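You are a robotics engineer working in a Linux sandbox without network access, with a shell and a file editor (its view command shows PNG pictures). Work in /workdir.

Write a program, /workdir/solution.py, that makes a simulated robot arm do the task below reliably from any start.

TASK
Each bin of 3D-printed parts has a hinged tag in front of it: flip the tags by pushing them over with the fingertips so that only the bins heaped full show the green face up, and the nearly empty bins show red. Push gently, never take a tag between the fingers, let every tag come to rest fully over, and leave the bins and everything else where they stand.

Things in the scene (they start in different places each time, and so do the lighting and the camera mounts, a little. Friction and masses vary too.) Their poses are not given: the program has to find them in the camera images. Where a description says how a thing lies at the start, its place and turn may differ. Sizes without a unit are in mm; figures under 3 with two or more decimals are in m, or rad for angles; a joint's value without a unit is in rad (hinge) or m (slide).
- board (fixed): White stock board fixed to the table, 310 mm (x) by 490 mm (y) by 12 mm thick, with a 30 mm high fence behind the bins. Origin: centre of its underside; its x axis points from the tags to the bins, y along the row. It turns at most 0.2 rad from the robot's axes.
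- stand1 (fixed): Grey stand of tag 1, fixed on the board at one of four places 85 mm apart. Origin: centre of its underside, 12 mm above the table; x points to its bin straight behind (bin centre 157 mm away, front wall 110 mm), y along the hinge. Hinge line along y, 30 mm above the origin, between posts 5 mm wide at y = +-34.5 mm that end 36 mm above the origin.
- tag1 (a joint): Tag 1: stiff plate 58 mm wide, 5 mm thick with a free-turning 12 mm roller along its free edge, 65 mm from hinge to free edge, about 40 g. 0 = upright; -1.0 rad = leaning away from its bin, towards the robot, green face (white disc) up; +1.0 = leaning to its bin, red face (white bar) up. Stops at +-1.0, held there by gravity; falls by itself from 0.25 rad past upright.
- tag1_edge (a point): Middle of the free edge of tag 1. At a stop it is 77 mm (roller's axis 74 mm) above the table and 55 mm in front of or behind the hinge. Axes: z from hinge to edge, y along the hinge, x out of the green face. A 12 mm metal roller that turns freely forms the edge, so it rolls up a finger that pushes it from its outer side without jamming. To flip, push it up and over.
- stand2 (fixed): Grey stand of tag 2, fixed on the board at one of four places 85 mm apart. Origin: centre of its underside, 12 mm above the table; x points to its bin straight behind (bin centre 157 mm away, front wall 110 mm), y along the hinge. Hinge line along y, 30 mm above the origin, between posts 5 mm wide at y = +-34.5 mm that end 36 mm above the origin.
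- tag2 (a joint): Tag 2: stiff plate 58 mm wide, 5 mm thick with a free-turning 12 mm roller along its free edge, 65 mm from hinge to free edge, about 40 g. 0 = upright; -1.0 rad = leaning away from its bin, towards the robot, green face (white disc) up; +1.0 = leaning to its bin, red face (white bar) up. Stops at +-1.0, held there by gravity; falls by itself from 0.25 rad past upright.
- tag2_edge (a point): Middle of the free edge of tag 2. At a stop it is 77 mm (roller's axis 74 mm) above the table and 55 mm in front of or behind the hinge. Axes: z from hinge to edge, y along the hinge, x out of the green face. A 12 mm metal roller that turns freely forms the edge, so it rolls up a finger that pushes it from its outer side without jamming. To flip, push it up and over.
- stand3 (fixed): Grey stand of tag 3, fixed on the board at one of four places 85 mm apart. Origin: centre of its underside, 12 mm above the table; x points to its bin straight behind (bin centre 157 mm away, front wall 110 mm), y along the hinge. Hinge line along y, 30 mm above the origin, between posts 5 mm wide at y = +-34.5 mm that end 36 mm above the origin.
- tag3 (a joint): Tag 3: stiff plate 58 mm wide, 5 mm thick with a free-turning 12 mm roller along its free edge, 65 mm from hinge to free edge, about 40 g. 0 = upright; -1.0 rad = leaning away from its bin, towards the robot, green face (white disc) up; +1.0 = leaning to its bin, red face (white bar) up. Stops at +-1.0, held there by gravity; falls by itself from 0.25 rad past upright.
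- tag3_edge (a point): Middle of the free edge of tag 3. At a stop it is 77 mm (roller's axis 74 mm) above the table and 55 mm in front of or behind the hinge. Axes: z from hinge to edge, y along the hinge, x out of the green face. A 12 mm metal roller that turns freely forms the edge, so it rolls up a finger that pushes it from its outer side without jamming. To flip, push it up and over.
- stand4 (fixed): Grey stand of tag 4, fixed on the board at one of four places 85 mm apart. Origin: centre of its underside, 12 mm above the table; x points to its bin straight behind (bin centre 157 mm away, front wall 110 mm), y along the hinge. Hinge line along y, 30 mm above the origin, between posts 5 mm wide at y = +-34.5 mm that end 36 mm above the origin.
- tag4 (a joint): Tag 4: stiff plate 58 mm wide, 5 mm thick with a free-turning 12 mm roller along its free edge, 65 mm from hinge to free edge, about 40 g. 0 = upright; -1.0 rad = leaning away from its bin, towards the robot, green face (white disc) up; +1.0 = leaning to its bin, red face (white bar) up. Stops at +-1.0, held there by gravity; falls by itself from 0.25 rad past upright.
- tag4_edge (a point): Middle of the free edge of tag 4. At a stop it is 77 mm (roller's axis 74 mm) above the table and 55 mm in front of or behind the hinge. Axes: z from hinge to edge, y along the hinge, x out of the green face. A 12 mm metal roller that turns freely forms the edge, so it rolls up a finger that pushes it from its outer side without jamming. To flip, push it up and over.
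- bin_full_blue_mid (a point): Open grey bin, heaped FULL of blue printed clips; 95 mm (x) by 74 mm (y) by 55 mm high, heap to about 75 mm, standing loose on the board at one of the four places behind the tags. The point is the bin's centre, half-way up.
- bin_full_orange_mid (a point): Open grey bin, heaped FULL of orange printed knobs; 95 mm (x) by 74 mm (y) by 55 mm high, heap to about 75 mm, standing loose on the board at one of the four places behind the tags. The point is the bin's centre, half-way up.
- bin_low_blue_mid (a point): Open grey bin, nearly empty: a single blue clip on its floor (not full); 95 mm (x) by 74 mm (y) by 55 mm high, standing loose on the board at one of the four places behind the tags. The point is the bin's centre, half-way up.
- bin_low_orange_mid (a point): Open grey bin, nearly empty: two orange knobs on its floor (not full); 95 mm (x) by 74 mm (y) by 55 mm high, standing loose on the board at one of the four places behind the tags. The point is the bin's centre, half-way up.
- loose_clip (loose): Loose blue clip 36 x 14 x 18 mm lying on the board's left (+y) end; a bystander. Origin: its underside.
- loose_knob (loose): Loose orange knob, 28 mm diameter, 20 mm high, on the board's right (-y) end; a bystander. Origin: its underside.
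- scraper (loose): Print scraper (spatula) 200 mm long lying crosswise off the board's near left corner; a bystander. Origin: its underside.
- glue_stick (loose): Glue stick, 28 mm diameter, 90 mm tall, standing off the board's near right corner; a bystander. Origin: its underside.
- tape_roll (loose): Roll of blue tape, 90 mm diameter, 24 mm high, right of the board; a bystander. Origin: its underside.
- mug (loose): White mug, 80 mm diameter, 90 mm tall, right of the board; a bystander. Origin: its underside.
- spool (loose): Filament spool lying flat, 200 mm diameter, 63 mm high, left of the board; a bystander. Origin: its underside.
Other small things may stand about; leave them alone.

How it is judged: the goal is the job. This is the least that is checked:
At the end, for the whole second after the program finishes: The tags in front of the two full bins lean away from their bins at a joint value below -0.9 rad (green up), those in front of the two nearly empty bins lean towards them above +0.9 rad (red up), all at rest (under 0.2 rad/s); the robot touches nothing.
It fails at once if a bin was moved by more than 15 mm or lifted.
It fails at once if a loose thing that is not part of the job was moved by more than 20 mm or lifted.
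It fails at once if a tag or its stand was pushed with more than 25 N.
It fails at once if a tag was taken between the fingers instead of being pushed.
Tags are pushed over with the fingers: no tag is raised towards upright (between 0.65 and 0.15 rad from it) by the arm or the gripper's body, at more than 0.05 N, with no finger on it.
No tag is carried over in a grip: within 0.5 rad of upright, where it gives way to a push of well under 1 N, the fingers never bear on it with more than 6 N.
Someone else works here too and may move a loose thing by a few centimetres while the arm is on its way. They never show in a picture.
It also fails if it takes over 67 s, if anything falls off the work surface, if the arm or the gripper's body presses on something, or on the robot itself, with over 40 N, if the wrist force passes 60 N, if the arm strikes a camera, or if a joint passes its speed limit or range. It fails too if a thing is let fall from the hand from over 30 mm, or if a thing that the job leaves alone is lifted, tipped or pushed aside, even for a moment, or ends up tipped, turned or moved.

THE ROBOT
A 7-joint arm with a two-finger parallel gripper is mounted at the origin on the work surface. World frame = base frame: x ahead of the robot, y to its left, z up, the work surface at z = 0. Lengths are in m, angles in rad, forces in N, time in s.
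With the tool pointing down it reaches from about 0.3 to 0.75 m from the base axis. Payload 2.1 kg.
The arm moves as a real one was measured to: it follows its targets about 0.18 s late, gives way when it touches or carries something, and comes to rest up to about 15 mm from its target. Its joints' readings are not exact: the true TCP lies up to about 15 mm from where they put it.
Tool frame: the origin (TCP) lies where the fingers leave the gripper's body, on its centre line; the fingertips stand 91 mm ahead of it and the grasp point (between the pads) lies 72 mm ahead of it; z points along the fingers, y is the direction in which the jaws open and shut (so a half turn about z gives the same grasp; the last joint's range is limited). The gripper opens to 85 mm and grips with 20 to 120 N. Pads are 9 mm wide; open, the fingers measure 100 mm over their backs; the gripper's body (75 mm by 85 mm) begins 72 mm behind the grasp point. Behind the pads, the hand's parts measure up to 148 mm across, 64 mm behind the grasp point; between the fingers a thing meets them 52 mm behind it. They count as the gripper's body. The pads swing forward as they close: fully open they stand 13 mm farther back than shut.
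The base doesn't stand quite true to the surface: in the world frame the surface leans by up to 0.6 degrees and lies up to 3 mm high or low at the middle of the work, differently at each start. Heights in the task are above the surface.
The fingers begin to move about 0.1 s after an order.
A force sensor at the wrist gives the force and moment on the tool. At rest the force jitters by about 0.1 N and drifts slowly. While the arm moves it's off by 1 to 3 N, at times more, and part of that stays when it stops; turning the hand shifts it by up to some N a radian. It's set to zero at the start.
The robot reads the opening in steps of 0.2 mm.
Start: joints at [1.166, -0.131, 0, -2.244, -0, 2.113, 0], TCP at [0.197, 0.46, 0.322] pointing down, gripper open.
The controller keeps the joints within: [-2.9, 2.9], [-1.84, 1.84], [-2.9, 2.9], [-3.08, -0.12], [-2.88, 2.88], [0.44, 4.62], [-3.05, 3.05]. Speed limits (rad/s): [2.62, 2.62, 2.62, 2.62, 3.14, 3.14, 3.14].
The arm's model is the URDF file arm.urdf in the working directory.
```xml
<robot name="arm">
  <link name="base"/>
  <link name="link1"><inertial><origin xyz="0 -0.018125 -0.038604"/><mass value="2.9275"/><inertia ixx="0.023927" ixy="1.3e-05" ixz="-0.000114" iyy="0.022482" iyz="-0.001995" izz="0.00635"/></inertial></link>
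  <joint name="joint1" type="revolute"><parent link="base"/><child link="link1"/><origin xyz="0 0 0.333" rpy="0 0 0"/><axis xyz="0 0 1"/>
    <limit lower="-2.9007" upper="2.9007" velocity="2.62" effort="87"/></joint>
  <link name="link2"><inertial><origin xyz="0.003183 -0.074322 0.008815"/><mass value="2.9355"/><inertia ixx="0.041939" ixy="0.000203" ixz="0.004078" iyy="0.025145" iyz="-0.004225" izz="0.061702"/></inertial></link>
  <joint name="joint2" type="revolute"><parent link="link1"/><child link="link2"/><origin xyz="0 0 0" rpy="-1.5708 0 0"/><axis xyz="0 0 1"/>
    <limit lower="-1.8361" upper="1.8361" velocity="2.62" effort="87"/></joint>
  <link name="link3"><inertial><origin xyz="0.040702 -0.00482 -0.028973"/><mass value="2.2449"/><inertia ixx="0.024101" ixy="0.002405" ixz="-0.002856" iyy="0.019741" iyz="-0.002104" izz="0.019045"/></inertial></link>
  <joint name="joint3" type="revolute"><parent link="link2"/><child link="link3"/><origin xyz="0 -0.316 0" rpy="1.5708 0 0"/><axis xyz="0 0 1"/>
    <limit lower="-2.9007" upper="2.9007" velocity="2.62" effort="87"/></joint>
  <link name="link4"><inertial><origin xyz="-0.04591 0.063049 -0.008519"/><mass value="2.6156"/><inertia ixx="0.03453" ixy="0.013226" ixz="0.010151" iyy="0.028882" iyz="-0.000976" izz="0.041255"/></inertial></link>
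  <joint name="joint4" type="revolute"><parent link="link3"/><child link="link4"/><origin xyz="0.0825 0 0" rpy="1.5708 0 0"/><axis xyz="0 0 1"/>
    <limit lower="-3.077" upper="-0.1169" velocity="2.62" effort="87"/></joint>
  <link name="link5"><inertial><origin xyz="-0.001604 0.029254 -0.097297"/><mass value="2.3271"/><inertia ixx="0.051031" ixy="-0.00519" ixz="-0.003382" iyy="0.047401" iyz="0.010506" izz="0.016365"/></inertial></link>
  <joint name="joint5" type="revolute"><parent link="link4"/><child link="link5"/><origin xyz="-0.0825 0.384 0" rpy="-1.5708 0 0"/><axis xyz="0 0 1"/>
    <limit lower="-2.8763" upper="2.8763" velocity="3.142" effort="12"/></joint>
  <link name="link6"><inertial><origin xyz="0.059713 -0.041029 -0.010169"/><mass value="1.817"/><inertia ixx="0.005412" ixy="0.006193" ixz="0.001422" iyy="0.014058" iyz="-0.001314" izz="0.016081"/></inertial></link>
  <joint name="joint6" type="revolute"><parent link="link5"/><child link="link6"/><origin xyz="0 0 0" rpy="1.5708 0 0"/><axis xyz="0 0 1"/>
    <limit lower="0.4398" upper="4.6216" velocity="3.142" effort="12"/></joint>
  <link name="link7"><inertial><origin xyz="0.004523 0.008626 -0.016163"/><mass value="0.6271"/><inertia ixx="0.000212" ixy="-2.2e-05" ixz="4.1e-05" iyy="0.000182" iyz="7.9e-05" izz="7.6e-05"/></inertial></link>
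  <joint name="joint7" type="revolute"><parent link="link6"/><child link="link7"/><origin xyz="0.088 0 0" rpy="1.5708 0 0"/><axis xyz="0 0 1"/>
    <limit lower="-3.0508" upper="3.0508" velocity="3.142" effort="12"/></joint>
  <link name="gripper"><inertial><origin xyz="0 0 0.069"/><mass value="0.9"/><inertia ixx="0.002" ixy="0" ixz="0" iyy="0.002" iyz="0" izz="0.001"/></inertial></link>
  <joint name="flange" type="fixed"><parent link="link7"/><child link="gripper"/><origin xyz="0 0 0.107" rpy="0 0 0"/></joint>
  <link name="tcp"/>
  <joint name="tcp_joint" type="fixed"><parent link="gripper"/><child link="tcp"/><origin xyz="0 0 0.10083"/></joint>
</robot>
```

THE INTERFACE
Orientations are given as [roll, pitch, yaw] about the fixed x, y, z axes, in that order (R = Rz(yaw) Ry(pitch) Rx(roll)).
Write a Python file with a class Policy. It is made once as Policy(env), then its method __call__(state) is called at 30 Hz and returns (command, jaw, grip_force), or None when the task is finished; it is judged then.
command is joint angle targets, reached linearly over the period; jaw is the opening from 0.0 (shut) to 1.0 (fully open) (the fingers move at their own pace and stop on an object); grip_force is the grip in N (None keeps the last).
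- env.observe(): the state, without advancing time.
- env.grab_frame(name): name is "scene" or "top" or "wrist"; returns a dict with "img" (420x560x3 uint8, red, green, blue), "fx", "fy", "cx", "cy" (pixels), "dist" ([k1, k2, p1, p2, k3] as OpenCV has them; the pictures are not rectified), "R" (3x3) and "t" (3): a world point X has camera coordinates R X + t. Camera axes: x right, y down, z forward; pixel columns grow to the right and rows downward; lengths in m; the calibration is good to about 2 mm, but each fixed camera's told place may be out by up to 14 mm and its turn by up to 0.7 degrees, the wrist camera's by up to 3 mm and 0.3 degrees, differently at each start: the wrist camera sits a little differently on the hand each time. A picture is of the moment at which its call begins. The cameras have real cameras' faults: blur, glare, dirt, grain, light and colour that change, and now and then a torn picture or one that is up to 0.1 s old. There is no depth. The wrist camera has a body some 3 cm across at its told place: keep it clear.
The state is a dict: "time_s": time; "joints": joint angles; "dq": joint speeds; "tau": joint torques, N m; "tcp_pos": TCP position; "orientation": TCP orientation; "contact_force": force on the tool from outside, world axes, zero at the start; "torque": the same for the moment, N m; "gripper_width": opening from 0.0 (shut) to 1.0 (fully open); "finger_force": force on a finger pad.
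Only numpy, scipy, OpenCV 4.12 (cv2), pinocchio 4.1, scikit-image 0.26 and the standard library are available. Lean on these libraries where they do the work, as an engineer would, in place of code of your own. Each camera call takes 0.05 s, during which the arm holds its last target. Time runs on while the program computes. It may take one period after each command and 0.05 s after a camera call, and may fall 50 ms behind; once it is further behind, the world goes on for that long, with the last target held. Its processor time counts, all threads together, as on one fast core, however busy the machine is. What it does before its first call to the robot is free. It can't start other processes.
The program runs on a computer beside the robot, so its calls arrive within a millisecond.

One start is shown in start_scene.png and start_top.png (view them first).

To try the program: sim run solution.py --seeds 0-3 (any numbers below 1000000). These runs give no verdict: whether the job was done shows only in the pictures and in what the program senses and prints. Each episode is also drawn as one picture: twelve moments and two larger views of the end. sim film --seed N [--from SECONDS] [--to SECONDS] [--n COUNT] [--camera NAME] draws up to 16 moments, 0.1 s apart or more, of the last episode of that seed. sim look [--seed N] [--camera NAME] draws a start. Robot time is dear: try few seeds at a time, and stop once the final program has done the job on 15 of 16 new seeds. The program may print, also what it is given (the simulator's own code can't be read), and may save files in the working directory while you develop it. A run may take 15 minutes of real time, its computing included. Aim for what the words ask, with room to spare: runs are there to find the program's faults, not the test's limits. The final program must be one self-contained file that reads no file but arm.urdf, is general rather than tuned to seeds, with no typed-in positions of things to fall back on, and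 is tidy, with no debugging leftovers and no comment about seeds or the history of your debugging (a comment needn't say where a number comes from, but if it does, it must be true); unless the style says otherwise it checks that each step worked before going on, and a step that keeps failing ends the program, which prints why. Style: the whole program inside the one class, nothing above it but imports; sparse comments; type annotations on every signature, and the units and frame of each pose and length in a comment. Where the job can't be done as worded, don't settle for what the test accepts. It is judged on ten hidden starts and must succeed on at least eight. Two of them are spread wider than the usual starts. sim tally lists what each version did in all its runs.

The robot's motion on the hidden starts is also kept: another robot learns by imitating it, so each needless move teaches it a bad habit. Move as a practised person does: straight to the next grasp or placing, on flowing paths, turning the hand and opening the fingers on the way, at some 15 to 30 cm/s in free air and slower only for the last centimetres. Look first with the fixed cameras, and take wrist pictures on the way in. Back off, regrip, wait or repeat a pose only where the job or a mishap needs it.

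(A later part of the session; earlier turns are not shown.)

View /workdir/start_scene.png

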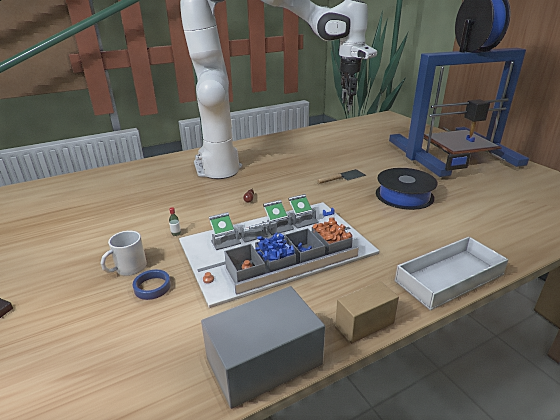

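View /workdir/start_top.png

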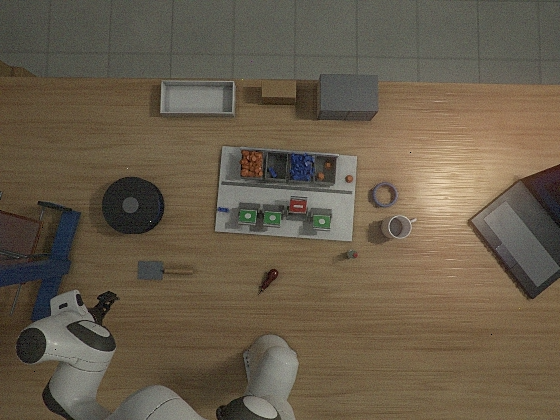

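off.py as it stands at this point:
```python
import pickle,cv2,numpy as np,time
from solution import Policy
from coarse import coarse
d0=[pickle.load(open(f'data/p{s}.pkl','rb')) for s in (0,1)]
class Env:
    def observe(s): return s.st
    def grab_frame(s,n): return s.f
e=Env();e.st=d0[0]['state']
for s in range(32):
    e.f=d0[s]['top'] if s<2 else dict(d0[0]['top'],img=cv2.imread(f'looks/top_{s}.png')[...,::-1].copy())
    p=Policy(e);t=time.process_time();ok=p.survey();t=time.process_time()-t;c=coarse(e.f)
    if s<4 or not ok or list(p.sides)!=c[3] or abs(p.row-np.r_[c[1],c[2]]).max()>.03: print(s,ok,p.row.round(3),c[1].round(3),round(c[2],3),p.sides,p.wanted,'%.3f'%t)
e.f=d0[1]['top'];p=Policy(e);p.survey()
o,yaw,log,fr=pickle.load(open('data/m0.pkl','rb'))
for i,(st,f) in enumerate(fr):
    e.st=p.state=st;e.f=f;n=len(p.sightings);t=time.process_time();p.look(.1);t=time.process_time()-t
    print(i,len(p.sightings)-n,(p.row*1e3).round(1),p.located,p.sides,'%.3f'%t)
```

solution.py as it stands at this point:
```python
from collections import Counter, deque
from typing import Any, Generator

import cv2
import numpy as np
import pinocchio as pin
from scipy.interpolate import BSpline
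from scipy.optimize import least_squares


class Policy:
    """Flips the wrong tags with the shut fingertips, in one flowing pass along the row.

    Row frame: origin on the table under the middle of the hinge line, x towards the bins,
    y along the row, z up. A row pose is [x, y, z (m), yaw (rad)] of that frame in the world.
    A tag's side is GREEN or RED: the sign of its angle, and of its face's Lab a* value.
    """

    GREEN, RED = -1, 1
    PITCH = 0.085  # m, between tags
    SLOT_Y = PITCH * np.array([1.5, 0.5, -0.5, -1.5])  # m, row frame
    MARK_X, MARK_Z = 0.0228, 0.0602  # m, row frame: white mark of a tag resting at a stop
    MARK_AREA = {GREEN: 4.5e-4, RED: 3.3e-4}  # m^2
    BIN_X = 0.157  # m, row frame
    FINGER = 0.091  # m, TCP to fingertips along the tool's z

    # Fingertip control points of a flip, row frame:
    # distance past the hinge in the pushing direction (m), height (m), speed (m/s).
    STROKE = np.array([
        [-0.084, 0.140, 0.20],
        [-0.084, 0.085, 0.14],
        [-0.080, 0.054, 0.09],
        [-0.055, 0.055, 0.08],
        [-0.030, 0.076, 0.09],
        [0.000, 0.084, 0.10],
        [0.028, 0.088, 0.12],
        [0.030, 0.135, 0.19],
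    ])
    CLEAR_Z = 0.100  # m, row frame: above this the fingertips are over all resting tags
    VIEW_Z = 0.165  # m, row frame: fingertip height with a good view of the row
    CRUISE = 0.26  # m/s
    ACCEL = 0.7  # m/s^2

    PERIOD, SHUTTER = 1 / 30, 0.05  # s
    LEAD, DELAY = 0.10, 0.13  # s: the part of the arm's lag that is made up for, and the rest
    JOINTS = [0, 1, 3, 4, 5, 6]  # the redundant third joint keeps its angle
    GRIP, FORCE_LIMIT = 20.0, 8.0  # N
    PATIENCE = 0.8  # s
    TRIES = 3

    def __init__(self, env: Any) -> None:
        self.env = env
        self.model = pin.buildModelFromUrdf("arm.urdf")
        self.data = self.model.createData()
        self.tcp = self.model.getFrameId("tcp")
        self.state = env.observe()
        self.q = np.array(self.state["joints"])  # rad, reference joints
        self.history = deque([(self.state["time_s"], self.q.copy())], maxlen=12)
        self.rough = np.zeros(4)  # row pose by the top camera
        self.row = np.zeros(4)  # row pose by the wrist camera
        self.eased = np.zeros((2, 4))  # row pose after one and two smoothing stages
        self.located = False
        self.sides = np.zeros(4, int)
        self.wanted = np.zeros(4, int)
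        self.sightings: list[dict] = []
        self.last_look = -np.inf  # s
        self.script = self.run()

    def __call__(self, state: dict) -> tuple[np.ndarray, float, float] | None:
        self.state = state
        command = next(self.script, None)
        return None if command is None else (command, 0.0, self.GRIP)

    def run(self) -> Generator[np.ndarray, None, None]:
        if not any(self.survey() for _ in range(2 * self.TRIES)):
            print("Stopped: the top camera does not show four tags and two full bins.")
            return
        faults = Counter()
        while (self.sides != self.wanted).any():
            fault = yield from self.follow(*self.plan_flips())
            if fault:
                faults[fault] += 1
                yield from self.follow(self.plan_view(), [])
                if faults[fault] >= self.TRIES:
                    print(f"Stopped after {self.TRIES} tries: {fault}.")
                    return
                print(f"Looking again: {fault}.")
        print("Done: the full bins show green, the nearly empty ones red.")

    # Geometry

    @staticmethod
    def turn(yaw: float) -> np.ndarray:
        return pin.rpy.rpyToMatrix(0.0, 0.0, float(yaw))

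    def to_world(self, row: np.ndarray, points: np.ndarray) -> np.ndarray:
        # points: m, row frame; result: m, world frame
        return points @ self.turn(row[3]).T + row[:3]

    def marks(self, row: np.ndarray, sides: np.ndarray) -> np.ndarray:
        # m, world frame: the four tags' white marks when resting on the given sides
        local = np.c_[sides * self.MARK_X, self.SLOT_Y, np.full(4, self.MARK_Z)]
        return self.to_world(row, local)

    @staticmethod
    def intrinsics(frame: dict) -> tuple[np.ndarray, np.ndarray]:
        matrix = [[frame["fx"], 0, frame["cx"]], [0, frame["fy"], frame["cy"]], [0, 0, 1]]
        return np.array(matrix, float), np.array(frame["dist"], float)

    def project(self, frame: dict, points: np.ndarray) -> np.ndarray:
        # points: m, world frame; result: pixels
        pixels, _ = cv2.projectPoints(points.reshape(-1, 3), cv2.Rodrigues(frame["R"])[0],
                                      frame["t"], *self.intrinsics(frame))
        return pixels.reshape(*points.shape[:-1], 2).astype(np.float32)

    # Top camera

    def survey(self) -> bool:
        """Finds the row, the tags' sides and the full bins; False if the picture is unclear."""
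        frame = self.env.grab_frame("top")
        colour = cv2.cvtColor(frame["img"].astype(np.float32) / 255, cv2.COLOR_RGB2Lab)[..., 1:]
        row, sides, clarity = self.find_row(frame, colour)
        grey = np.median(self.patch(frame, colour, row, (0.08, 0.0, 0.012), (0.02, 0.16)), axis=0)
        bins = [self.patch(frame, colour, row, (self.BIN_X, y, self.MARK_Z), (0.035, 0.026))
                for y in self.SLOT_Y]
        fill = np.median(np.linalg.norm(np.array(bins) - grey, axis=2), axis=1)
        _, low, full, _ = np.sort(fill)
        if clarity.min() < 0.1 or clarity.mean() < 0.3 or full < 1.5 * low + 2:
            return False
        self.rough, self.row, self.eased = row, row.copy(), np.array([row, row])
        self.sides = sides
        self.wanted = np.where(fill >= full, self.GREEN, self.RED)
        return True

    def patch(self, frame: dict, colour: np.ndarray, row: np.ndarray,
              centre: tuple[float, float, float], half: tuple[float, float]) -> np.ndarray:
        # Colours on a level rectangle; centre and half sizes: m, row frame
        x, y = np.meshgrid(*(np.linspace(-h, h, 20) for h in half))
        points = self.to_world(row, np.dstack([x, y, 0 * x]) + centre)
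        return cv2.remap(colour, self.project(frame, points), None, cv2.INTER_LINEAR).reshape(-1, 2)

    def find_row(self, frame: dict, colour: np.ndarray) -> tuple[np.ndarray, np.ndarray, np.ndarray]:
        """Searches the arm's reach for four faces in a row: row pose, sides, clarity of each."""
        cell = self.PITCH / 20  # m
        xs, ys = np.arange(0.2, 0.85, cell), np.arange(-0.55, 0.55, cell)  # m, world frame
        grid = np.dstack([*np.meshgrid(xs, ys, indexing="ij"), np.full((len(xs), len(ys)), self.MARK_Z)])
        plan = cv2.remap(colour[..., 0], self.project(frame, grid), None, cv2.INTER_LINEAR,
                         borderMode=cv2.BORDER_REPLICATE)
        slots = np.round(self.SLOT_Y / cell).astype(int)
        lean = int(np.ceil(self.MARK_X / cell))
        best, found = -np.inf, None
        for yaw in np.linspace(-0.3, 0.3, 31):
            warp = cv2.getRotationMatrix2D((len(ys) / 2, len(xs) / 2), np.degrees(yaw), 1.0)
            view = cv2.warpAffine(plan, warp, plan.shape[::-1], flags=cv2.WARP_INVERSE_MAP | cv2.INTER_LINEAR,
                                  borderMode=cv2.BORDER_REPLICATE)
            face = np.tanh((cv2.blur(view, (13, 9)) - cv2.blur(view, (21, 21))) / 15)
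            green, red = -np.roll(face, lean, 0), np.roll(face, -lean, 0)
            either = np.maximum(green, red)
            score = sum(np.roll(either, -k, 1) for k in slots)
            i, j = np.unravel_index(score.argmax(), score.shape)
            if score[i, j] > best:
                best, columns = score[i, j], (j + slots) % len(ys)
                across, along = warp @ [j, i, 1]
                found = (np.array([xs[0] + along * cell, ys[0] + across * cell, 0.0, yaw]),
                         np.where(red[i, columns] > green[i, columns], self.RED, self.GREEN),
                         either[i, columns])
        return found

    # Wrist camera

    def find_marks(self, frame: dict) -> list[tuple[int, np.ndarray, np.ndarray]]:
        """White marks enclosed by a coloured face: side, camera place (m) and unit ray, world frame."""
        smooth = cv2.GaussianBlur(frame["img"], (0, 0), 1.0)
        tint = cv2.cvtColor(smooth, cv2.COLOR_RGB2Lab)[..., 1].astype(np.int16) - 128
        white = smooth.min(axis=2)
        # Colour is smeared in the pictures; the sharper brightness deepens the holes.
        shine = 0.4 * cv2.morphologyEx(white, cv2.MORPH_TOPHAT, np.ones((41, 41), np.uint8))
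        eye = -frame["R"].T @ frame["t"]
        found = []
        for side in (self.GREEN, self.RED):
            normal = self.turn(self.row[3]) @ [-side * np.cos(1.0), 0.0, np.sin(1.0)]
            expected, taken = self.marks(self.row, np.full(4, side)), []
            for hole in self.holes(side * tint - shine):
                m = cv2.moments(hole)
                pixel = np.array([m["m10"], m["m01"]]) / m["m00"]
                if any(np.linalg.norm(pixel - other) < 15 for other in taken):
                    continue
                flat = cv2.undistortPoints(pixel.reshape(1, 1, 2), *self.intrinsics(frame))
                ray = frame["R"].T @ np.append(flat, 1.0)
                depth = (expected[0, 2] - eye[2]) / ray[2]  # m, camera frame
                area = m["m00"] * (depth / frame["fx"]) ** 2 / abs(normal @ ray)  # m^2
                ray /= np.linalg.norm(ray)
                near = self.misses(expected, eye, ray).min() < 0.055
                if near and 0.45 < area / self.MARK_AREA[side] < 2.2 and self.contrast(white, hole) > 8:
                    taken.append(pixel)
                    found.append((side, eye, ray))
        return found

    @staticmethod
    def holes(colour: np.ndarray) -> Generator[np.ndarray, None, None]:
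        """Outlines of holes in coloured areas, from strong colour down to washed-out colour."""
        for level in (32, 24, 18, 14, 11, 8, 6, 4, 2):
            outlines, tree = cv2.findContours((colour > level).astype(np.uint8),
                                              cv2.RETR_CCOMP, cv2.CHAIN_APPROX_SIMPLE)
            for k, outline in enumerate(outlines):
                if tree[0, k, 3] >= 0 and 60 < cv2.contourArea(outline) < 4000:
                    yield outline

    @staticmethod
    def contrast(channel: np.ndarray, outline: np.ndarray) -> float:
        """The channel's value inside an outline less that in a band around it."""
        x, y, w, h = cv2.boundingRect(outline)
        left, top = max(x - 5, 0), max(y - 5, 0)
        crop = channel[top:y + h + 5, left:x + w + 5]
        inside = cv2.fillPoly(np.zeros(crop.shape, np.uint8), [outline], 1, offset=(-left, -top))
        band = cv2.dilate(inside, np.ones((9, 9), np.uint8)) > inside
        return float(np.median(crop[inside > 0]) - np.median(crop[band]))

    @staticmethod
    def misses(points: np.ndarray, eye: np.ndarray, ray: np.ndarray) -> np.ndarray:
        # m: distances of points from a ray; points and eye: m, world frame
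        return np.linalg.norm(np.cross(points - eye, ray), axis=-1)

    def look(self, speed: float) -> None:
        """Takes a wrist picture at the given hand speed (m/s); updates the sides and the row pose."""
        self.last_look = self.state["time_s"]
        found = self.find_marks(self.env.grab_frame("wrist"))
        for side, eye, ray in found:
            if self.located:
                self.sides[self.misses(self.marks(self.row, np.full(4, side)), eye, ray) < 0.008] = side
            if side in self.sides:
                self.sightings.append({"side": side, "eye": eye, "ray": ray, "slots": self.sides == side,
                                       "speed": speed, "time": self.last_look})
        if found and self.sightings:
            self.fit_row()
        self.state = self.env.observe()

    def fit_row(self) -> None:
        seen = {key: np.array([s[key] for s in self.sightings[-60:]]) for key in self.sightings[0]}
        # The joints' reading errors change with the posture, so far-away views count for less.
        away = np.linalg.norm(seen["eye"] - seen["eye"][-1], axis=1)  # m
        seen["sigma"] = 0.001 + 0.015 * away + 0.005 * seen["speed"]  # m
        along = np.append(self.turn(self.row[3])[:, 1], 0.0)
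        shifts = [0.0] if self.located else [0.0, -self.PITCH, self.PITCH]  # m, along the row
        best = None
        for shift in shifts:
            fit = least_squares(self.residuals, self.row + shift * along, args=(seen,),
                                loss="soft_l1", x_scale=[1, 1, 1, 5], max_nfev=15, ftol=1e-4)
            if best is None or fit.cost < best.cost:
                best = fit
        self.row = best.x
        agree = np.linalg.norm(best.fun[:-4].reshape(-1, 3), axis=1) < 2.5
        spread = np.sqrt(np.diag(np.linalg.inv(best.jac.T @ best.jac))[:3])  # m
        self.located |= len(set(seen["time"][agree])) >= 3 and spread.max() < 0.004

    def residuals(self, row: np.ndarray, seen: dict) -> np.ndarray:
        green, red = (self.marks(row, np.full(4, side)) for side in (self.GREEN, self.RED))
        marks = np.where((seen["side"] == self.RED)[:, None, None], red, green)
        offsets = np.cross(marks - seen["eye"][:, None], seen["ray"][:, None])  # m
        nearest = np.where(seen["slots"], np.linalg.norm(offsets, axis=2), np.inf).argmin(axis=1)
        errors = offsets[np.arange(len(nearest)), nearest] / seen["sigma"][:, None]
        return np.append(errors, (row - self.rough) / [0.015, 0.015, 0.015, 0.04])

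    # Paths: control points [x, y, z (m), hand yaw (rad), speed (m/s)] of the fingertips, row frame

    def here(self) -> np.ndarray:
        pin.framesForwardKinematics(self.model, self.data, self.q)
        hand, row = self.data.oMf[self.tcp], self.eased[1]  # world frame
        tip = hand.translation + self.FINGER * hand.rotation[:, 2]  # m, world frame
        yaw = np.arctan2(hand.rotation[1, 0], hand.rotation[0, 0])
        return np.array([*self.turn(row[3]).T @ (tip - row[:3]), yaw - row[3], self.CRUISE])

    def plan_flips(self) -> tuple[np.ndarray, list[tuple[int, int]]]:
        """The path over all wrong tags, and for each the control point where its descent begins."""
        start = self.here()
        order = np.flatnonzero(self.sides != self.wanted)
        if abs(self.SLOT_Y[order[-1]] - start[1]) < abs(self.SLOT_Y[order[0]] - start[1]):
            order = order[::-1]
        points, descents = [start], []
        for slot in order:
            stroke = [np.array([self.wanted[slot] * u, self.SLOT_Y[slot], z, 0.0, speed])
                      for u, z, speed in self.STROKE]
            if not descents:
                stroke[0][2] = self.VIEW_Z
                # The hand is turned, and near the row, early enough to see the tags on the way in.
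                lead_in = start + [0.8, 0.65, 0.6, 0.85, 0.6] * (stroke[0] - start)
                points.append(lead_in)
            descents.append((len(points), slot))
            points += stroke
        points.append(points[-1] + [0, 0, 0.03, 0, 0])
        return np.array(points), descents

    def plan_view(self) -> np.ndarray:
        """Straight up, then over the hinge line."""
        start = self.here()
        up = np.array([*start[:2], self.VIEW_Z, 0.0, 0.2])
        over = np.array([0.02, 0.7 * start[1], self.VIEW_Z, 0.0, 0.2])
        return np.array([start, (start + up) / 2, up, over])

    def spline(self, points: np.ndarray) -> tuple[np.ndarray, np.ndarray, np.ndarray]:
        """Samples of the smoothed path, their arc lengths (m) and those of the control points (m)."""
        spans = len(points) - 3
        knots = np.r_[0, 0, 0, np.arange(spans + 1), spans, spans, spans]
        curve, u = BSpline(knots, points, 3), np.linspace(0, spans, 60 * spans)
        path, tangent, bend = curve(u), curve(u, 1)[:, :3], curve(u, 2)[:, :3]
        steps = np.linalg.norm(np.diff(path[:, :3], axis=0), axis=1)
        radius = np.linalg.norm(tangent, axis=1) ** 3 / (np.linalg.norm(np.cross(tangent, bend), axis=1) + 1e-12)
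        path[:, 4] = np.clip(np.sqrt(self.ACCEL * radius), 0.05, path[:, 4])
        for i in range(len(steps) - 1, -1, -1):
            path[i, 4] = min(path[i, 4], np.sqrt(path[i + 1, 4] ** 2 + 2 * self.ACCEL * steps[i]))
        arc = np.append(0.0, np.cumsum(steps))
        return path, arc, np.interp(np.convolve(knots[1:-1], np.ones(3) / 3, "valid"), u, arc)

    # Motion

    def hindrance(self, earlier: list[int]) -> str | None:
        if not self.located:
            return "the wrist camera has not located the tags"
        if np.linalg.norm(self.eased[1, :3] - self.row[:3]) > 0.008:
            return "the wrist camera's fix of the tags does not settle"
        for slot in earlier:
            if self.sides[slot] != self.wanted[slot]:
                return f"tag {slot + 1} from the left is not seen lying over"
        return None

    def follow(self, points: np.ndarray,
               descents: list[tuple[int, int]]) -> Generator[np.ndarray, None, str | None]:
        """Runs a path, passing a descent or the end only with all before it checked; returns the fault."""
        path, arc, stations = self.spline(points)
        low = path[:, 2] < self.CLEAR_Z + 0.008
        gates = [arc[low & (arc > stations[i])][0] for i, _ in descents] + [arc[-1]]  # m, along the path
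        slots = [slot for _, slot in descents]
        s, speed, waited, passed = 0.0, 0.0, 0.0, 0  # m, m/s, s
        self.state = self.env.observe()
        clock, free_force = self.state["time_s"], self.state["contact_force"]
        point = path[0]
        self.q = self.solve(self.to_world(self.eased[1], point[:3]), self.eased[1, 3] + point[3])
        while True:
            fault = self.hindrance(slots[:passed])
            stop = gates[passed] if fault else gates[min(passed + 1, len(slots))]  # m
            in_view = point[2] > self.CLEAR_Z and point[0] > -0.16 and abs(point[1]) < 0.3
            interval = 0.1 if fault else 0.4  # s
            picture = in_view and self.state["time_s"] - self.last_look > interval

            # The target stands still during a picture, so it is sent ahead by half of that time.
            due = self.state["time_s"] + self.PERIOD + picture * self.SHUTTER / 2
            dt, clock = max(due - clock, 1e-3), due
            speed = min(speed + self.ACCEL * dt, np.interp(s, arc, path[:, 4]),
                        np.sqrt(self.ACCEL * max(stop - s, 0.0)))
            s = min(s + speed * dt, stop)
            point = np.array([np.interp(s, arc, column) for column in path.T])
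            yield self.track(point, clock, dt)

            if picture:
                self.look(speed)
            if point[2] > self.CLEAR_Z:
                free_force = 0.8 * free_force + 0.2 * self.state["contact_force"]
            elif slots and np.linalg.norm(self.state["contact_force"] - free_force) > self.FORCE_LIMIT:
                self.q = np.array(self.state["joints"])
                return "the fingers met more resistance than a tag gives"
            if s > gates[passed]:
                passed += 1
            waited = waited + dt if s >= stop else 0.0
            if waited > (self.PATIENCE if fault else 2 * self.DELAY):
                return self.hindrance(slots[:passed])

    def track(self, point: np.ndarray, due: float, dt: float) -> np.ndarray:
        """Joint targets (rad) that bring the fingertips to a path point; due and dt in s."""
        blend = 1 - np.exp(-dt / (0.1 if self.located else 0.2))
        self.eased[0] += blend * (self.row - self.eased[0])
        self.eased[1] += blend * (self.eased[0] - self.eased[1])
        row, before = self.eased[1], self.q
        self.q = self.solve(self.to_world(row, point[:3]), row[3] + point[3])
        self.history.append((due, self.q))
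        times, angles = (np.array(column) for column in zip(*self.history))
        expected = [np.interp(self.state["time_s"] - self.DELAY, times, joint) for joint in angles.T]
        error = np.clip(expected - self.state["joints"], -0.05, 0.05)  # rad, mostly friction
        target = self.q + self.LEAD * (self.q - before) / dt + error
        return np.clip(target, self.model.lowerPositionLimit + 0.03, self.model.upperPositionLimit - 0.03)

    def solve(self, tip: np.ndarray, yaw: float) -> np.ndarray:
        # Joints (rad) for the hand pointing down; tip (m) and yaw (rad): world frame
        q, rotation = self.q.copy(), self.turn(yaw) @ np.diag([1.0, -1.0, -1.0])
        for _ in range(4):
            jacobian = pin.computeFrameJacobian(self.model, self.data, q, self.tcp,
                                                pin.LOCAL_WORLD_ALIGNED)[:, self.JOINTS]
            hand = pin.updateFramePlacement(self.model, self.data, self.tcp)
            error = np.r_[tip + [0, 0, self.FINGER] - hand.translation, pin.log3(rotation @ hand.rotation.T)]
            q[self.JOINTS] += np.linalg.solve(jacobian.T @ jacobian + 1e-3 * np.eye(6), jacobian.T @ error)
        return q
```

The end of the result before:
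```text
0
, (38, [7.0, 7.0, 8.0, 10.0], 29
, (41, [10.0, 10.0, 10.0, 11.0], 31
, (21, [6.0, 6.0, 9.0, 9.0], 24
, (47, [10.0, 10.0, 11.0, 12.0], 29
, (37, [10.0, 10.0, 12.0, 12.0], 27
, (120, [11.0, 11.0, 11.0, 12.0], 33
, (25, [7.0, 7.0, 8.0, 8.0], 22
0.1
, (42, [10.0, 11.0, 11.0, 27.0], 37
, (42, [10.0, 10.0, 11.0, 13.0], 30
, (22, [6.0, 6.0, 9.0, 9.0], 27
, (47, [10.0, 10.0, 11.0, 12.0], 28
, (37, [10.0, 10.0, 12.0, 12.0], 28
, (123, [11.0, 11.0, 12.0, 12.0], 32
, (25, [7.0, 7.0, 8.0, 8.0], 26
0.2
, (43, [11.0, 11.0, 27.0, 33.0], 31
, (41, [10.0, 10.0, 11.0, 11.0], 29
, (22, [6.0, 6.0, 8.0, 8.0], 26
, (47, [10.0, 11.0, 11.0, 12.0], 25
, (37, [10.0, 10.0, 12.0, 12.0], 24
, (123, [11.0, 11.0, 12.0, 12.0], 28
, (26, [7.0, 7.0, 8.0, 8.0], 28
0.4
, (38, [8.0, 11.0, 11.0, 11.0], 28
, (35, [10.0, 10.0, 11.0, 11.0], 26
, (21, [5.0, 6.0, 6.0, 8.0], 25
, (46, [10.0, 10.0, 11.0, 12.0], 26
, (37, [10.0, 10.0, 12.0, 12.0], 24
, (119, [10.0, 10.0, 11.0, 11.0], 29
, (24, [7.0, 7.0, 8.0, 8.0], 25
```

```bash
cd /workdir; cp base.py solution.py; python - <<'E'
s=open('solution.py').read()
def r(a,b):
    global s
    assert a in s,a
    s=s.replace(a,b)
r("(36, 29, 23, 19, 16, 13, 10, 7, 4)","(32, 24, 18, 14, 11, 8, 6, 4, 2)")
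r("""        grey = np.median(self.patch""","""        # Bare board in front of the bins gives the colour of the light; m, row frame.
        grey = np.median(self.patch""")
r("""        grid = np.dstack([*np.meshgrid(xs, ys, indexing="ij"), np.full((len(xs), len(ys)), self.MARK_Z)])
""","""        x, y = np.meshgrid(xs, ys, indexing="ij")
        grid = np.dstack([x, y, np.full_like(x, self.MARK_Z)])
""")
r("""        eye = -frame["R"].T @ frame["t"]
""","""        eye = -frame["R"].T @ frame["t"]  # m, world frame
""")
r(".min() < 0.055\n",".min() < 0.055  # m\n")
r("""                self.sides[self.misses(self.marks(self.row, np.full(4, side)), eye, ray) < 0.008] = side
""","""                hit = self.misses(self.marks(self.row, side), eye, ray) < 0.008  # m
                self.sides[hit] = side
""")
s=s.replace("np.full(4, side))","side)")
r("def marks(self, row: np.ndarray, sides: np.ndarray)","def marks(self, row: np.ndarray, side: int)")
r("on the given sides","on the given side")
r("np.c_[sides * self.MARK_X,","np.c_[np.full(4, side * self.MARK_X),")
r("""        return np.append(errors, (row - self.rough) / [0.015, 0.015, 0.015, 0.04])
""","""        doubt = [0.015, 0.015, 0.015, 0.04]  # m, m, m, rad: of the top camera's row pose
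        return np.append(errors, (row - self.rough) / doubt)
""")
r("self.row[:3]) > 0.008:","self.row[:3]) > 0.008:  # m, world frame")
r("abs(point[1]) < 0.3\n","abs(point[1]) < 0.3  # m, row frame\n")
r("self.CLEAR_Z + 0.008\n","self.CLEAR_Z + 0.008  # m, row frame\n")
r("[0, 0, 0.03, 0, 0])","[0, 0, 0.025, 0, 0])  # m, final lift")
r("""        radius = np.linalg.norm(tangent, axis=1) ** 3 / (np.linalg.norm(np.cross(tangent, bend), axis=1) + 1e-12)
""","""        swing = np.linalg.norm(np.cross(tangent, bend), axis=1) + 1e-12
        radius = np.linalg.norm(tangent, axis=1) ** 3 / swing  # m
""")
r("np.diff(path[:, :3], axis=0), axis=1)\n","np.diff(path[:, :3], axis=0), axis=1)  # m\n")
r("""        row, before = self.eased[1], self.q
        self.q = self.solve(self.to_world(row, point[:3]), row[3] + point[3])
""","""        before, self.q = self.q, self.solve(point)
""")
r("        self.q = self.solve(self.to_world(self.eased[1], point[:3]), self.eased[1, 3] + point[3])\n","        self.q = self.solve(point)\n")
r("""    def solve(self, tip: np.ndarray, yaw: float) -> np.ndarray:
        # Joints (rad) for the hand pointing down; tip (m) and yaw (rad): world frame
        q, rotation = self.q.copy(), self.turn(yaw) @ np.diag([1.0, -1.0, -1.0])
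""","""    def solve(self, point: np.ndarray) -> np.ndarray:
        \"\"\"Joints (rad) with the hand pointing down and the fingertips at a path point (row frame).\"\"\"
        row, q = self.eased[1], self.q.copy()
        place = self.to_world(row, point[:3]) + [0, 0, self.FINGER]  # m, world frame: TCP
        rotation = self.turn(row[3] + point[3]) @ np.diag([1.0, -1.0, -1.0])  # world frame
""")
r("tip + [0, 0, self.FINGER] - hand","place - hand")
open('solution.py','w').write(s)
E
cat solution.py; awk 'length>112' solution.py; python off.py | head -14; sim run solution.py --seeds 1000-1003
```

```text
from collections import Counter, deque
from typing import Any, Generator

import cv2
import numpy as np
import pinocchio as pin
from scipy.interpolate import BSpline
from scipy.optimize import least_squares


class Policy:
    """Flips the wrong tags with the shut fingertips, in one flowing pass along the row.

    Row frame: origin on the table under the middle of the hinge line, x towards the bins,
    y along the row, z up. A row pose is [x, y, z (m), yaw (rad)] of that frame in the world.
    A tag's side is GREEN or RED: the sign of its angle, and of its face's Lab a* value.
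    """

    GREEN, RED = -1, 1
    PITCH = 0.085  # m, between tags
    SLOT_Y = PITCH * np.array([1.5, 0.5, -0.5, -1.5])  # m, row frame
    MARK_X, MARK_Z = 0.0228, 0.0602  # m, row frame: white mark of a tag resting at a stop
    MARK_AREA = {GREEN: 4.5e-4, RED: 3.3e-4}  # m^2
    BIN_X = 0.157  # m, row frame
    FINGER = 0.091  # m, TCP to fingertips along the tool's z

    # Fingertip control points of a flip, row frame:
    # distance past the hinge in the pushing direction (m), height (m), speed (m/s).
    STROKE = np.array([
        [-0.084, 0.140, 0.20],
        [-0.084, 0.085, 0.14],
        [-0.080, 0.054, 0.09],
        [-0.055, 0.055, 0.08],
        [-0.030, 0.076, 0.09],
        [0.000, 0.084, 0.10],
        [0.028, 0.088, 0.12],
        [0.030, 0.135, 0.19],
    ])
    CLEAR_Z = 0.100  # m, row frame: above this the fingertips are over all resting tags
    VIEW_Z = 0.165  # m, row frame: fingertip height with a good view of the row
    CRUISE = 0.26  # m/s
    ACCEL = 0.7  # m/s^2

    PERIOD, SHUTTER = 1 / 30, 0.05  # s
    LEAD, DELAY = 0.10, 0.13  # s: the part of the arm's lag that is made up for, and the rest
    JOINTS = [0, 1, 3, 4, 5, 6]  # the redundant third joint keeps its angle
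    GRIP, FORCE_LIMIT = 20.0, 8.0  # N
    PATIENCE = 0.8  # s
    TRIES = 3

    def __init__(self, env: Any) -> None:
        self.env = env
        self.model = pin.buildModelFromUrdf("arm.urdf")
        self.data = self.model.createData()
        self.tcp = self.model.getFrameId("tcp")
        self.state = env.observe()
        self.q = np.array(self.state["joints"])  # rad, reference joints
        self.history = deque([(self.state["time_s"], self.q.copy())], maxlen=12)
        self.rough = np.zeros(4)  # row pose by the top camera
        self.row = np.zeros(4)  # row pose by the wrist camera
        self.eased = np.zeros((2, 4))  # row pose after one and two smoothing stages
        self.located = False
        self.sides = np.zeros(4, int)
        self.wanted = np.zeros(4, int)
        self.sightings: list[dict] = []
        self.last_look = -np.inf  # s
        self.script = self.run()

    def __call__(self, state: dict) -> tuple[np.ndarray, float, float] | None:
        self.state = state
        command = next(self.script, None)
        return None if command is None else (command, 0.0, self.GRIP)

    def run(self) -> Generator[np.ndarray, None, None]:
        if not any(self.survey() for _ in range(2 * self.TRIES)):
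            print("Stopped: the top camera does not show four tags and two full bins.")
            return
        faults = Counter()
        while (self.sides != self.wanted).any():
            fault = yield from self.follow(*self.plan_flips())
            if fault:
                faults[fault] += 1
                yield from self.follow(self.plan_view(), [])
                if faults[fault] >= self.TRIES:
                    print(f"Stopped after {self.TRIES} tries: {fault}.")
                    return
                print(f"Looking again: {fault}.")
        print("Done: the full bins show green, the nearly empty ones red.")

    # Geometry

    @staticmethod
    def turn(yaw: float) -> np.ndarray:
        return pin.rpy.rpyToMatrix(0.0, 0.0, float(yaw))

    def to_world(self, row: np.ndarray, points: np.ndarray) -> np.ndarray:
        # points: m, row frame; result: m, world frame
        return points @ self.turn(row[3]).T + row[:3]

    def marks(self, row: np.ndarray, side: int) -> np.ndarray:
        # m, world frame: the four tags' white marks when resting on the given side
        local = np.c_[np.full(4, side * self.MARK_X), self.SLOT_Y, np.full(4, self.MARK_Z)]
        return self.to_world(row, local)

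    @staticmethod
    def intrinsics(frame: dict) -> tuple[np.ndarray, np.ndarray]:
        matrix = [[frame["fx"], 0, frame["cx"]], [0, frame["fy"], frame["cy"]], [0, 0, 1]]
        return np.array(matrix, float), np.array(frame["dist"], float)

    def project(self, frame: dict, points: np.ndarray) -> np.ndarray:
        # points: m, world frame; result: pixels
        pixels, _ = cv2.projectPoints(points.reshape(-1, 3), cv2.Rodrigues(frame["R"])[0],
                                      frame["t"], *self.intrinsics(frame))
        return pixels.reshape(*points.shape[:-1], 2).astype(np.float32)

    # Top camera

    def survey(self) -> bool:
        """Finds the row, the tags' sides and the full bins; False if the picture is unclear."""
        frame = self.env.grab_frame("top")
        colour = cv2.cvtColor(frame["img"].astype(np.float32) / 255, cv2.COLOR_RGB2Lab)[..., 1:]
        row, sides, clarity = self.find_row(frame, colour)
        # Bare board in front of the bins gives the colour of the light; m, row frame.
        grey = np.median(self.patch(frame, colour, row, (0.08, 0.0, 0.012), (0.02, 0.16)), axis=0)
        bins = [self.patch(frame, colour, row, (self.BIN_X, y, self.MARK_Z), (0.035, 0.026))
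                for y in self.SLOT_Y]
        fill = np.median(np.linalg.norm(np.array(bins) - grey, axis=2), axis=1)
        _, low, full, _ = np.sort(fill)
        if clarity.min() < 0.1 or clarity.mean() < 0.3 or full < 1.5 * low + 2:
            return False
        self.rough, self.row, self.eased = row, row.copy(), np.array([row, row])
        self.sides = sides
        self.wanted = np.where(fill >= full, self.GREEN, self.RED)
        return True

    def patch(self, frame: dict, colour: np.ndarray, row: np.ndarray,
              centre: tuple[float, float, float], half: tuple[float, float]) -> np.ndarray:
        # Colours on a level rectangle; centre and half sizes: m, row frame
        x, y = np.meshgrid(*(np.linspace(-h, h, 20) for h in half))
        points = self.to_world(row, np.dstack([x, y, 0 * x]) + centre)
        return cv2.remap(colour, self.project(frame, points), None, cv2.INTER_LINEAR).reshape(-1, 2)

    def find_row(self, frame: dict, colour: np.ndarray) -> tuple[np.ndarray, np.ndarray, np.ndarray]:
        """Searches the arm's reach for four faces in a row: row pose, sides, clarity of each."""
        cell = self.PITCH / 20  # m
        xs, ys = np.arange(0.2, 0.85, cell), np.arange(-0.55, 0.55, cell)  # m, world frame
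        x, y = np.meshgrid(xs, ys, indexing="ij")
        grid = np.dstack([x, y, np.full_like(x, self.MARK_Z)])
        plan = cv2.remap(colour[..., 0], self.project(frame, grid), None, cv2.INTER_LINEAR,
                         borderMode=cv2.BORDER_REPLICATE)
        slots = np.round(self.SLOT_Y / cell).astype(int)
        lean = int(np.ceil(self.MARK_X / cell))
        best, found = -np.inf, None
        for yaw in np.linspace(-0.3, 0.3, 31):
            warp = cv2.getRotationMatrix2D((len(ys) / 2, len(xs) / 2), np.degrees(yaw), 1.0)
            view = cv2.warpAffine(plan, warp, plan.shape[::-1], flags=cv2.WARP_INVERSE_MAP | cv2.INTER_LINEAR,
                                  borderMode=cv2.BORDER_REPLICATE)
            face = np.tanh((cv2.blur(view, (13, 9)) - cv2.blur(view, (21, 21))) / 15)
            green, red = -np.roll(face, lean, 0), np.roll(face, -lean, 0)
            either = np.maximum(green, red)
            score = sum(np.roll(either, -k, 1) for k in slots)
            i, j = np.unravel_index(score.argmax(), score.shape)
            if score[i, j] > best:
                best, columns = score[i, j], (j + slots) % len(ys)
                across, along = warp @ [j, i, 1]
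                found = (np.array([xs[0] + along * cell, ys[0] + across * cell, 0.0, yaw]),
                         np.where(red[i, columns] > green[i, columns], self.RED, self.GREEN),
                         either[i, columns])
        return found

    # Wrist camera

    def find_marks(self, frame: dict) -> list[tuple[int, np.ndarray, np.ndarray]]:
        """White marks enclosed by a coloured face: side, camera place (m) and unit ray, world frame."""
        smooth = cv2.GaussianBlur(frame["img"], (0, 0), 1.0)
        tint = cv2.cvtColor(smooth, cv2.COLOR_RGB2Lab)[..., 1].astype(np.int16) - 128
        white = smooth.min(axis=2)
        eye = -frame["R"].T @ frame["t"]  # m, world frame
        found = []
        for side in (self.GREEN, self.RED):
            normal = self.turn(self.row[3]) @ [-side * np.cos(1.0), 0.0, np.sin(1.0)]
            expected, taken = self.marks(self.row, side), []
            for hole in self.holes(side * tint):
                m = cv2.moments(hole)
                pixel = np.array([m["m10"], m["m01"]]) / m["m00"]
                if any(np.linalg.norm(pixel - other) < 15 for other in taken):
                    continue
                flat = cv2.undistortPoints(pixel.reshape(1, 1, 2), *self.intrinsics(frame))
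                ray = frame["R"].T @ np.append(flat, 1.0)
                depth = (expected[0, 2] - eye[2]) / ray[2]  # m, camera frame
                area = m["m00"] * (depth / frame["fx"]) ** 2 / abs(normal @ ray)  # m^2
                ray /= np.linalg.norm(ray)
                near = self.misses(expected, eye, ray).min() < 0.055  # m
                if near and 0.45 < area / self.MARK_AREA[side] < 2.2 and self.contrast(white, hole) > 8:
                    taken.append(pixel)
                    found.append((side, eye, ray))
        return found

    @staticmethod
    def holes(colour: np.ndarray) -> Generator[np.ndarray, None, None]:
        """Outlines of holes in coloured areas, from strong colour down to washed-out colour."""
        for level in (32, 24, 18, 14, 11, 8, 6, 4, 2):
            outlines, tree = cv2.findContours((colour > level).astype(np.uint8),
                                              cv2.RETR_CCOMP, cv2.CHAIN_APPROX_SIMPLE)
            for k, outline in enumerate(outlines):
                if tree[0, k, 3] >= 0 and 60 < cv2.contourArea(outline) < 4000:
                    yield outline

    @staticmethod
    def contrast(channel: np.ndarray, outline: np.ndarray) -> float:
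        """The channel's value inside an outline less that in a band around it."""
        x, y, w, h = cv2.boundingRect(outline)
        left, top = max(x - 5, 0), max(y - 5, 0)
        crop = channel[top:y + h + 5, left:x + w + 5]
        inside = cv2.fillPoly(np.zeros(crop.shape, np.uint8), [outline], 1, offset=(-left, -top))
        band = cv2.dilate(inside, np.ones((9, 9), np.uint8)) > inside
        return float(np.median(crop[inside > 0]) - np.median(crop[band]))

    @staticmethod
    def misses(points: np.ndarray, eye: np.ndarray, ray: np.ndarray) -> np.ndarray:
        # m: distances of points from a ray; points and eye: m, world frame
        return np.linalg.norm(np.cross(points - eye, ray), axis=-1)

    def look(self, speed: float) -> None:
        """Takes a wrist picture at the given hand speed (m/s); updates the sides and the row pose."""
        self.last_look = self.state["time_s"]
        found = self.find_marks(self.env.grab_frame("wrist"))
        for side, eye, ray in found:
            if self.located:
                hit = self.misses(self.marks(self.row, side), eye, ray) < 0.008  # m
                self.sides[hit] = side
            if side in self.sides:
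                self.sightings.append({"side": side, "eye": eye, "ray": ray, "slots": self.sides == side,
                                       "speed": speed, "time": self.last_look})
        if found and self.sightings:
            self.fit_row()
        self.state = self.env.observe()

    def fit_row(self) -> None:
        seen = {key: np.array([s[key] for s in self.sightings[-60:]]) for key in self.sightings[0]}
        # The joints' reading errors change with the posture, so far-away views count for less.
        away = np.linalg.norm(seen["eye"] - seen["eye"][-1], axis=1)  # m
        seen["sigma"] = 0.001 + 0.015 * away + 0.005 * seen["speed"]  # m
        along = np.append(self.turn(self.row[3])[:, 1], 0.0)
        shifts = [0.0] if self.located else [0.0, -self.PITCH, self.PITCH]  # m, along the row
        best = None
        for shift in shifts:
            fit = least_squares(self.residuals, self.row + shift * along, args=(seen,),
                                loss="soft_l1", x_scale=[1, 1, 1, 5], max_nfev=15, ftol=1e-4)
            if best is None or fit.cost < best.cost:
                best = fit
        self.row = best.x
        agree = np.linalg.norm(best.fun[:-4].reshape(-1, 3), axis=1) < 2.5
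        spread = np.sqrt(np.diag(np.linalg.inv(best.jac.T @ best.jac))[:3])  # m
        self.located |= len(set(seen["time"][agree])) >= 3 and spread.max() < 0.004

    def residuals(self, row: np.ndarray, seen: dict) -> np.ndarray:
        green, red = (self.marks(row, side) for side in (self.GREEN, self.RED))
        marks = np.where((seen["side"] == self.RED)[:, None, None], red, green)
        offsets = np.cross(marks - seen["eye"][:, None], seen["ray"][:, None])  # m
        nearest = np.where(seen["slots"], np.linalg.norm(offsets, axis=2), np.inf).argmin(axis=1)
        errors = offsets[np.arange(len(nearest)), nearest] / seen["sigma"][:, None]
        doubt = [0.015, 0.015, 0.015, 0.04]  # m, m, m, rad: of the top camera's row pose
        return np.append(errors, (row - self.rough) / doubt)

    # Paths: control points [x, y, z (m), hand yaw (rad), speed (m/s)] of the fingertips, row frame

    def here(self) -> np.ndarray:
        pin.framesForwardKinematics(self.model, self.data, self.q)
        hand, row = self.data.oMf[self.tcp], self.eased[1]  # world frame
        tip = hand.translation + self.FINGER * hand.rotation[:, 2]  # m, world frame
        yaw = np.arctan2(hand.rotation[1, 0], hand.rotation[0, 0])
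        return np.array([*self.turn(row[3]).T @ (tip - row[:3]), yaw - row[3], self.CRUISE])

    def plan_flips(self) -> tuple[np.ndarray, list[tuple[int, int]]]:
        """The path over all wrong tags, and for each the control point where its descent begins."""
        start = self.here()
        order = np.flatnonzero(self.sides != self.wanted)
        if abs(self.SLOT_Y[order[-1]] - start[1]) < abs(self.SLOT_Y[order[0]] - start[1]):
            order = order[::-1]
        points, descents = [start], []
        for slot in order:
            stroke = [np.array([self.wanted[slot] * u, self.SLOT_Y[slot], z, 0.0, speed])
                      for u, z, speed in self.STROKE]
            if not descents:
                stroke[0][2] = self.VIEW_Z
                # The hand is turned, and near the row, early enough to see the tags on the way in.
                lead_in = start + [0.8, 0.65, 0.6, 0.85, 0.6] * (stroke[0] - start)
                points.append(lead_in)
            descents.append((len(points), slot))
            points += stroke
        points.append(points[-1] + [0, 0, 0.025, 0, 0])  # m, final lift
        return np.array(points), descents

    def plan_view(self) -> np.ndarray:
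        """Straight up, then over the hinge line."""
        start = self.here()
        up = np.array([*start[:2], self.VIEW_Z, 0.0, 0.2])
        over = np.array([0.02, 0.7 * start[1], self.VIEW_Z, 0.0, 0.2])
        return np.array([start, (start + up) / 2, up, over])

    def spline(self, points: np.ndarray) -> tuple[np.ndarray, np.ndarray, np.ndarray]:
        """Samples of the smoothed path, their arc lengths (m) and those of the control points (m)."""
        spans = len(points) - 3
        knots = np.r_[0, 0, 0, np.arange(spans + 1), spans, spans, spans]
        curve, u = BSpline(knots, points, 3), np.linspace(0, spans, 60 * spans)
        path, tangent, bend = curve(u), curve(u, 1)[:, :3], curve(u, 2)[:, :3]
        steps = np.linalg.norm(np.diff(path[:, :3], axis=0), axis=1)  # m
        swing = np.linalg.norm(np.cross(tangent, bend), axis=1) + 1e-12
        radius = np.linalg.norm(tangent, axis=1) ** 3 / swing  # m
        path[:, 4] = np.clip(np.sqrt(self.ACCEL * radius), 0.05, path[:, 4])
        for i in range(len(steps) - 1, -1, -1):
            path[i, 4] = min(path[i, 4], np.sqrt(path[i + 1, 4] ** 2 + 2 * self.ACCEL * steps[i]))
        arc = np.append(0.0, np.cumsum(steps))
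        return path, arc, np.interp(np.convolve(knots[1:-1], np.ones(3) / 3, "valid"), u, arc)

    # Motion

    def hindrance(self, earlier: list[int]) -> str | None:
        if not self.located:
            return "the wrist camera has not located the tags"
        if np.linalg.norm(self.eased[1, :3] - self.row[:3]) > 0.008:  # m, world frame
            return "the wrist camera's fix of the tags does not settle"
        for slot in earlier:
            if self.sides[slot] != self.wanted[slot]:
                return f"tag {slot + 1} from the left is not seen lying over"
        return None

    def follow(self, points: np.ndarray,
               descents: list[tuple[int, int]]) -> Generator[np.ndarray, None, str | None]:
        """Runs a path, passing a descent or the end only with all before it checked; returns the fault."""
        path, arc, stations = self.spline(points)
        low = path[:, 2] < self.CLEAR_Z + 0.008  # m, row frame
        gates = [arc[low & (arc > stations[i])][0] for i, _ in descents] + [arc[-1]]  # m, along the path
        slots = [slot for _, slot in descents]
        s, speed, waited, passed = 0.0, 0.0, 0.0, 0  # m, m/s, s
        self.state = self.env.observe()
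        clock, free_force = self.state["time_s"], self.state["contact_force"]
        point = path[0]
        self.q = self.solve(point)
        while True:
            fault = self.hindrance(slots[:passed])
            stop = gates[passed] if fault else gates[min(passed + 1, len(slots))]  # m
            in_view = point[2] > self.CLEAR_Z and point[0] > -0.16 and abs(point[1]) < 0.3  # m, row frame
            interval = 0.1 if fault else 0.4  # s
            picture = in_view and self.state["time_s"] - self.last_look > interval

            # The target stands still during a picture, so it is sent ahead by half of that time.
            due = self.state["time_s"] + self.PERIOD + picture * self.SHUTTER / 2
            dt, clock = max(due - clock, 1e-3), due
            speed = min(speed + self.ACCEL * dt, np.interp(s, arc, path[:, 4]),
                        np.sqrt(self.ACCEL * max(stop - s, 0.0)))
            s = min(s + speed * dt, stop)
            point = np.array([np.interp(s, arc, column) for column in path.T])
            yield self.track(point, clock, dt)

            if picture:
                self.look(speed)
            if point[2] > self.CLEAR_Z:
                free_force = 0.8 * free_force + 0.2 * self.state["contact_force"]
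            elif slots and np.linalg.norm(self.state["contact_force"] - free_force) > self.FORCE_LIMIT:
                self.q = np.array(self.state["joints"])
                return "the fingers met more resistance than a tag gives"
            if s > gates[passed]:
                passed += 1
            waited = waited + dt if s >= stop else 0.0
            if waited > (self.PATIENCE if fault else 2 * self.DELAY):
                return self.hindrance(slots[:passed])

    def track(self, point: np.ndarray, due: float, dt: float) -> np.ndarray:
        """Joint targets (rad) that bring the fingertips to a path point; due and dt in s."""
        blend = 1 - np.exp(-dt / (0.1 if self.located else 0.2))
        self.eased[0] += blend * (self.row - self.eased[0])
        self.eased[1] += blend * (self.eased[0] - self.eased[1])
        before, self.q = self.q, self.solve(point)
        self.history.append((due, self.q))
        times, angles = (np.array(column) for column in zip(*self.history))
        expected = [np.interp(self.state["time_s"] - self.DELAY, times, joint) for joint in angles.T]
        error = np.clip(expected - self.state["joints"], -0.05, 0.05)  # rad, mostly friction
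        target = self.q + self.LEAD * (self.q - before) / dt + error
        return np.clip(target, self.model.lowerPositionLimit + 0.03, self.model.upperPositionLimit - 0.03)

    def solve(self, point: np.ndarray) -> np.ndarray:
        """Joints (rad) with the hand pointing down and the fingertips at a path point (row frame)."""
        row, q = self.eased[1], self.q.copy()
        place = self.to_world(row, point[:3]) + [0, 0, self.FINGER]  # m, world frame: TCP
        rotation = self.turn(row[3] + point[3]) @ np.diag([1.0, -1.0, -1.0])  # world frame
        for _ in range(4):
            jacobian = pin.computeFrameJacobian(self.model, self.data, q, self.tcp,
                                                pin.LOCAL_WORLD_ALIGNED)[:, self.JOINTS]
            hand = pin.updateFramePlacement(self.model, self.data, self.tcp)
            error = np.r_[place - hand.translation, pin.log3(rotation @ hand.rotation.T)]
            q[self.JOINTS] += np.linalg.solve(jacobian.T @ jacobian + 1e-3 * np.eye(6), jacobian.T @ error)
        return q
0 True [0.518 0.027 0.    0.18 ] [0.517 0.029 0.   ] 0.175 [ 1 -1 -1 -1] [-1 -1  1  1] 0.118
1 True [ 0.562  0.043  0.    -0.2  ] [0.564 0.044 0.   ] -0.2 [-1 -1 -1  1] [-1 -1  1  1] 0.029
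2 True [ 0.494 -0.1    0.    -0.16 ] [ 0.492 -0.102  0.   ] -0.175 [ 1 -1 -1 -1] [ 1 -1  1 -1] 0.029
3 True [ 0.553 -0.031  0.     0.   ] [ 0.552 -0.033  0.   ] -0.025 [-1 -1  1 -1] [-1  1 -1  1] 0.031
0 0 [ 561.9   42.8    0.  -200. ] False [-1 -1 -1  1] 0.024
1 0 [ 561.9   42.8    0.  -200. ] False [-1 -1 -1  1] 0.021
2 0 [ 561.9   42.8    0.  -200. ] False [-1 -1 -1  1] 0.022
3 0 [ 561.9   42.8    0.  -200. ] False [-1 -1 -1  1] 0.021
4 0 [ 561.9   42.8    0.  -200. ] False [-1 -1 -1  1] 0.020
5 2 [ 568.9   38.9   14.7 -177.1] False [-1 -1 -1  1] 0.040
6 1 [ 560.1   39.3   25.7 -178.7] False [-1 -1 -1  1] 0.034
7 3 [ 565.3   36.5   16.6 -164.5] False [-1 -1 -1  1] 0.033
8 2 [ 564.8   36.6   17.  -165.7] True [-1 -1 -1  1] 0.031
9 2 [ 564.7   36.5   17.  -164.1] True [-1 -1 -1  1] 0.025
seed 1000: ran (11.97 s, 0.11 s of it while the program computed)
  peaks (forces smoothed over 0.04 s; joint_speed as a share of its limit): {'wrist_N': 1.87, 'joint_speed': 0.22}
  printed:
    Done: the full bins show green, the nearly empty ones red.
seed 1001: ran (11.57 s, 0.11 s of it while the program computed)
  peaks (forces smoothed over 0.04 s; joint_speed as a share of its limit): {'wrist_N': 2.24, 'joint_speed': 0.22}
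  printed:
    Done: the full bins show green, the nearly empty ones red.
seed 1002: ran (11.9 s, 0.1 s of it while the program computed)
  peaks (forces smoothed over 0.04 s; joint_speed as a share of its limit): {'wrist_N': 1.69, 'joint_speed': 0.21}
  printed:
    Done: the full bins show green, the nearly empty ones red.
seed 1003: ran (9.41 s, 0.11 s of it while the program computed)
  peaks (forces smoothed over 0.04 s; joint_speed as a share of its limit): {'wrist_N': 2.08, 'joint_speed': 0.29}
  printed:
    Looking again: the wrist camera has not located the tags.
    Done: the full bins show green, the nearly empty ones red.
seed 1000 drawn, picture: /workdir/pics/film_14_1000.png
seed 1001 drawn, picture: /workdir/pics/film_14_1001.png
seed 1002 drawn, picture: /workdir/pics/film_14_1002.png
seed 1003 drawn, picture: /workdir/pics/film_14_1003.png
4 run
```

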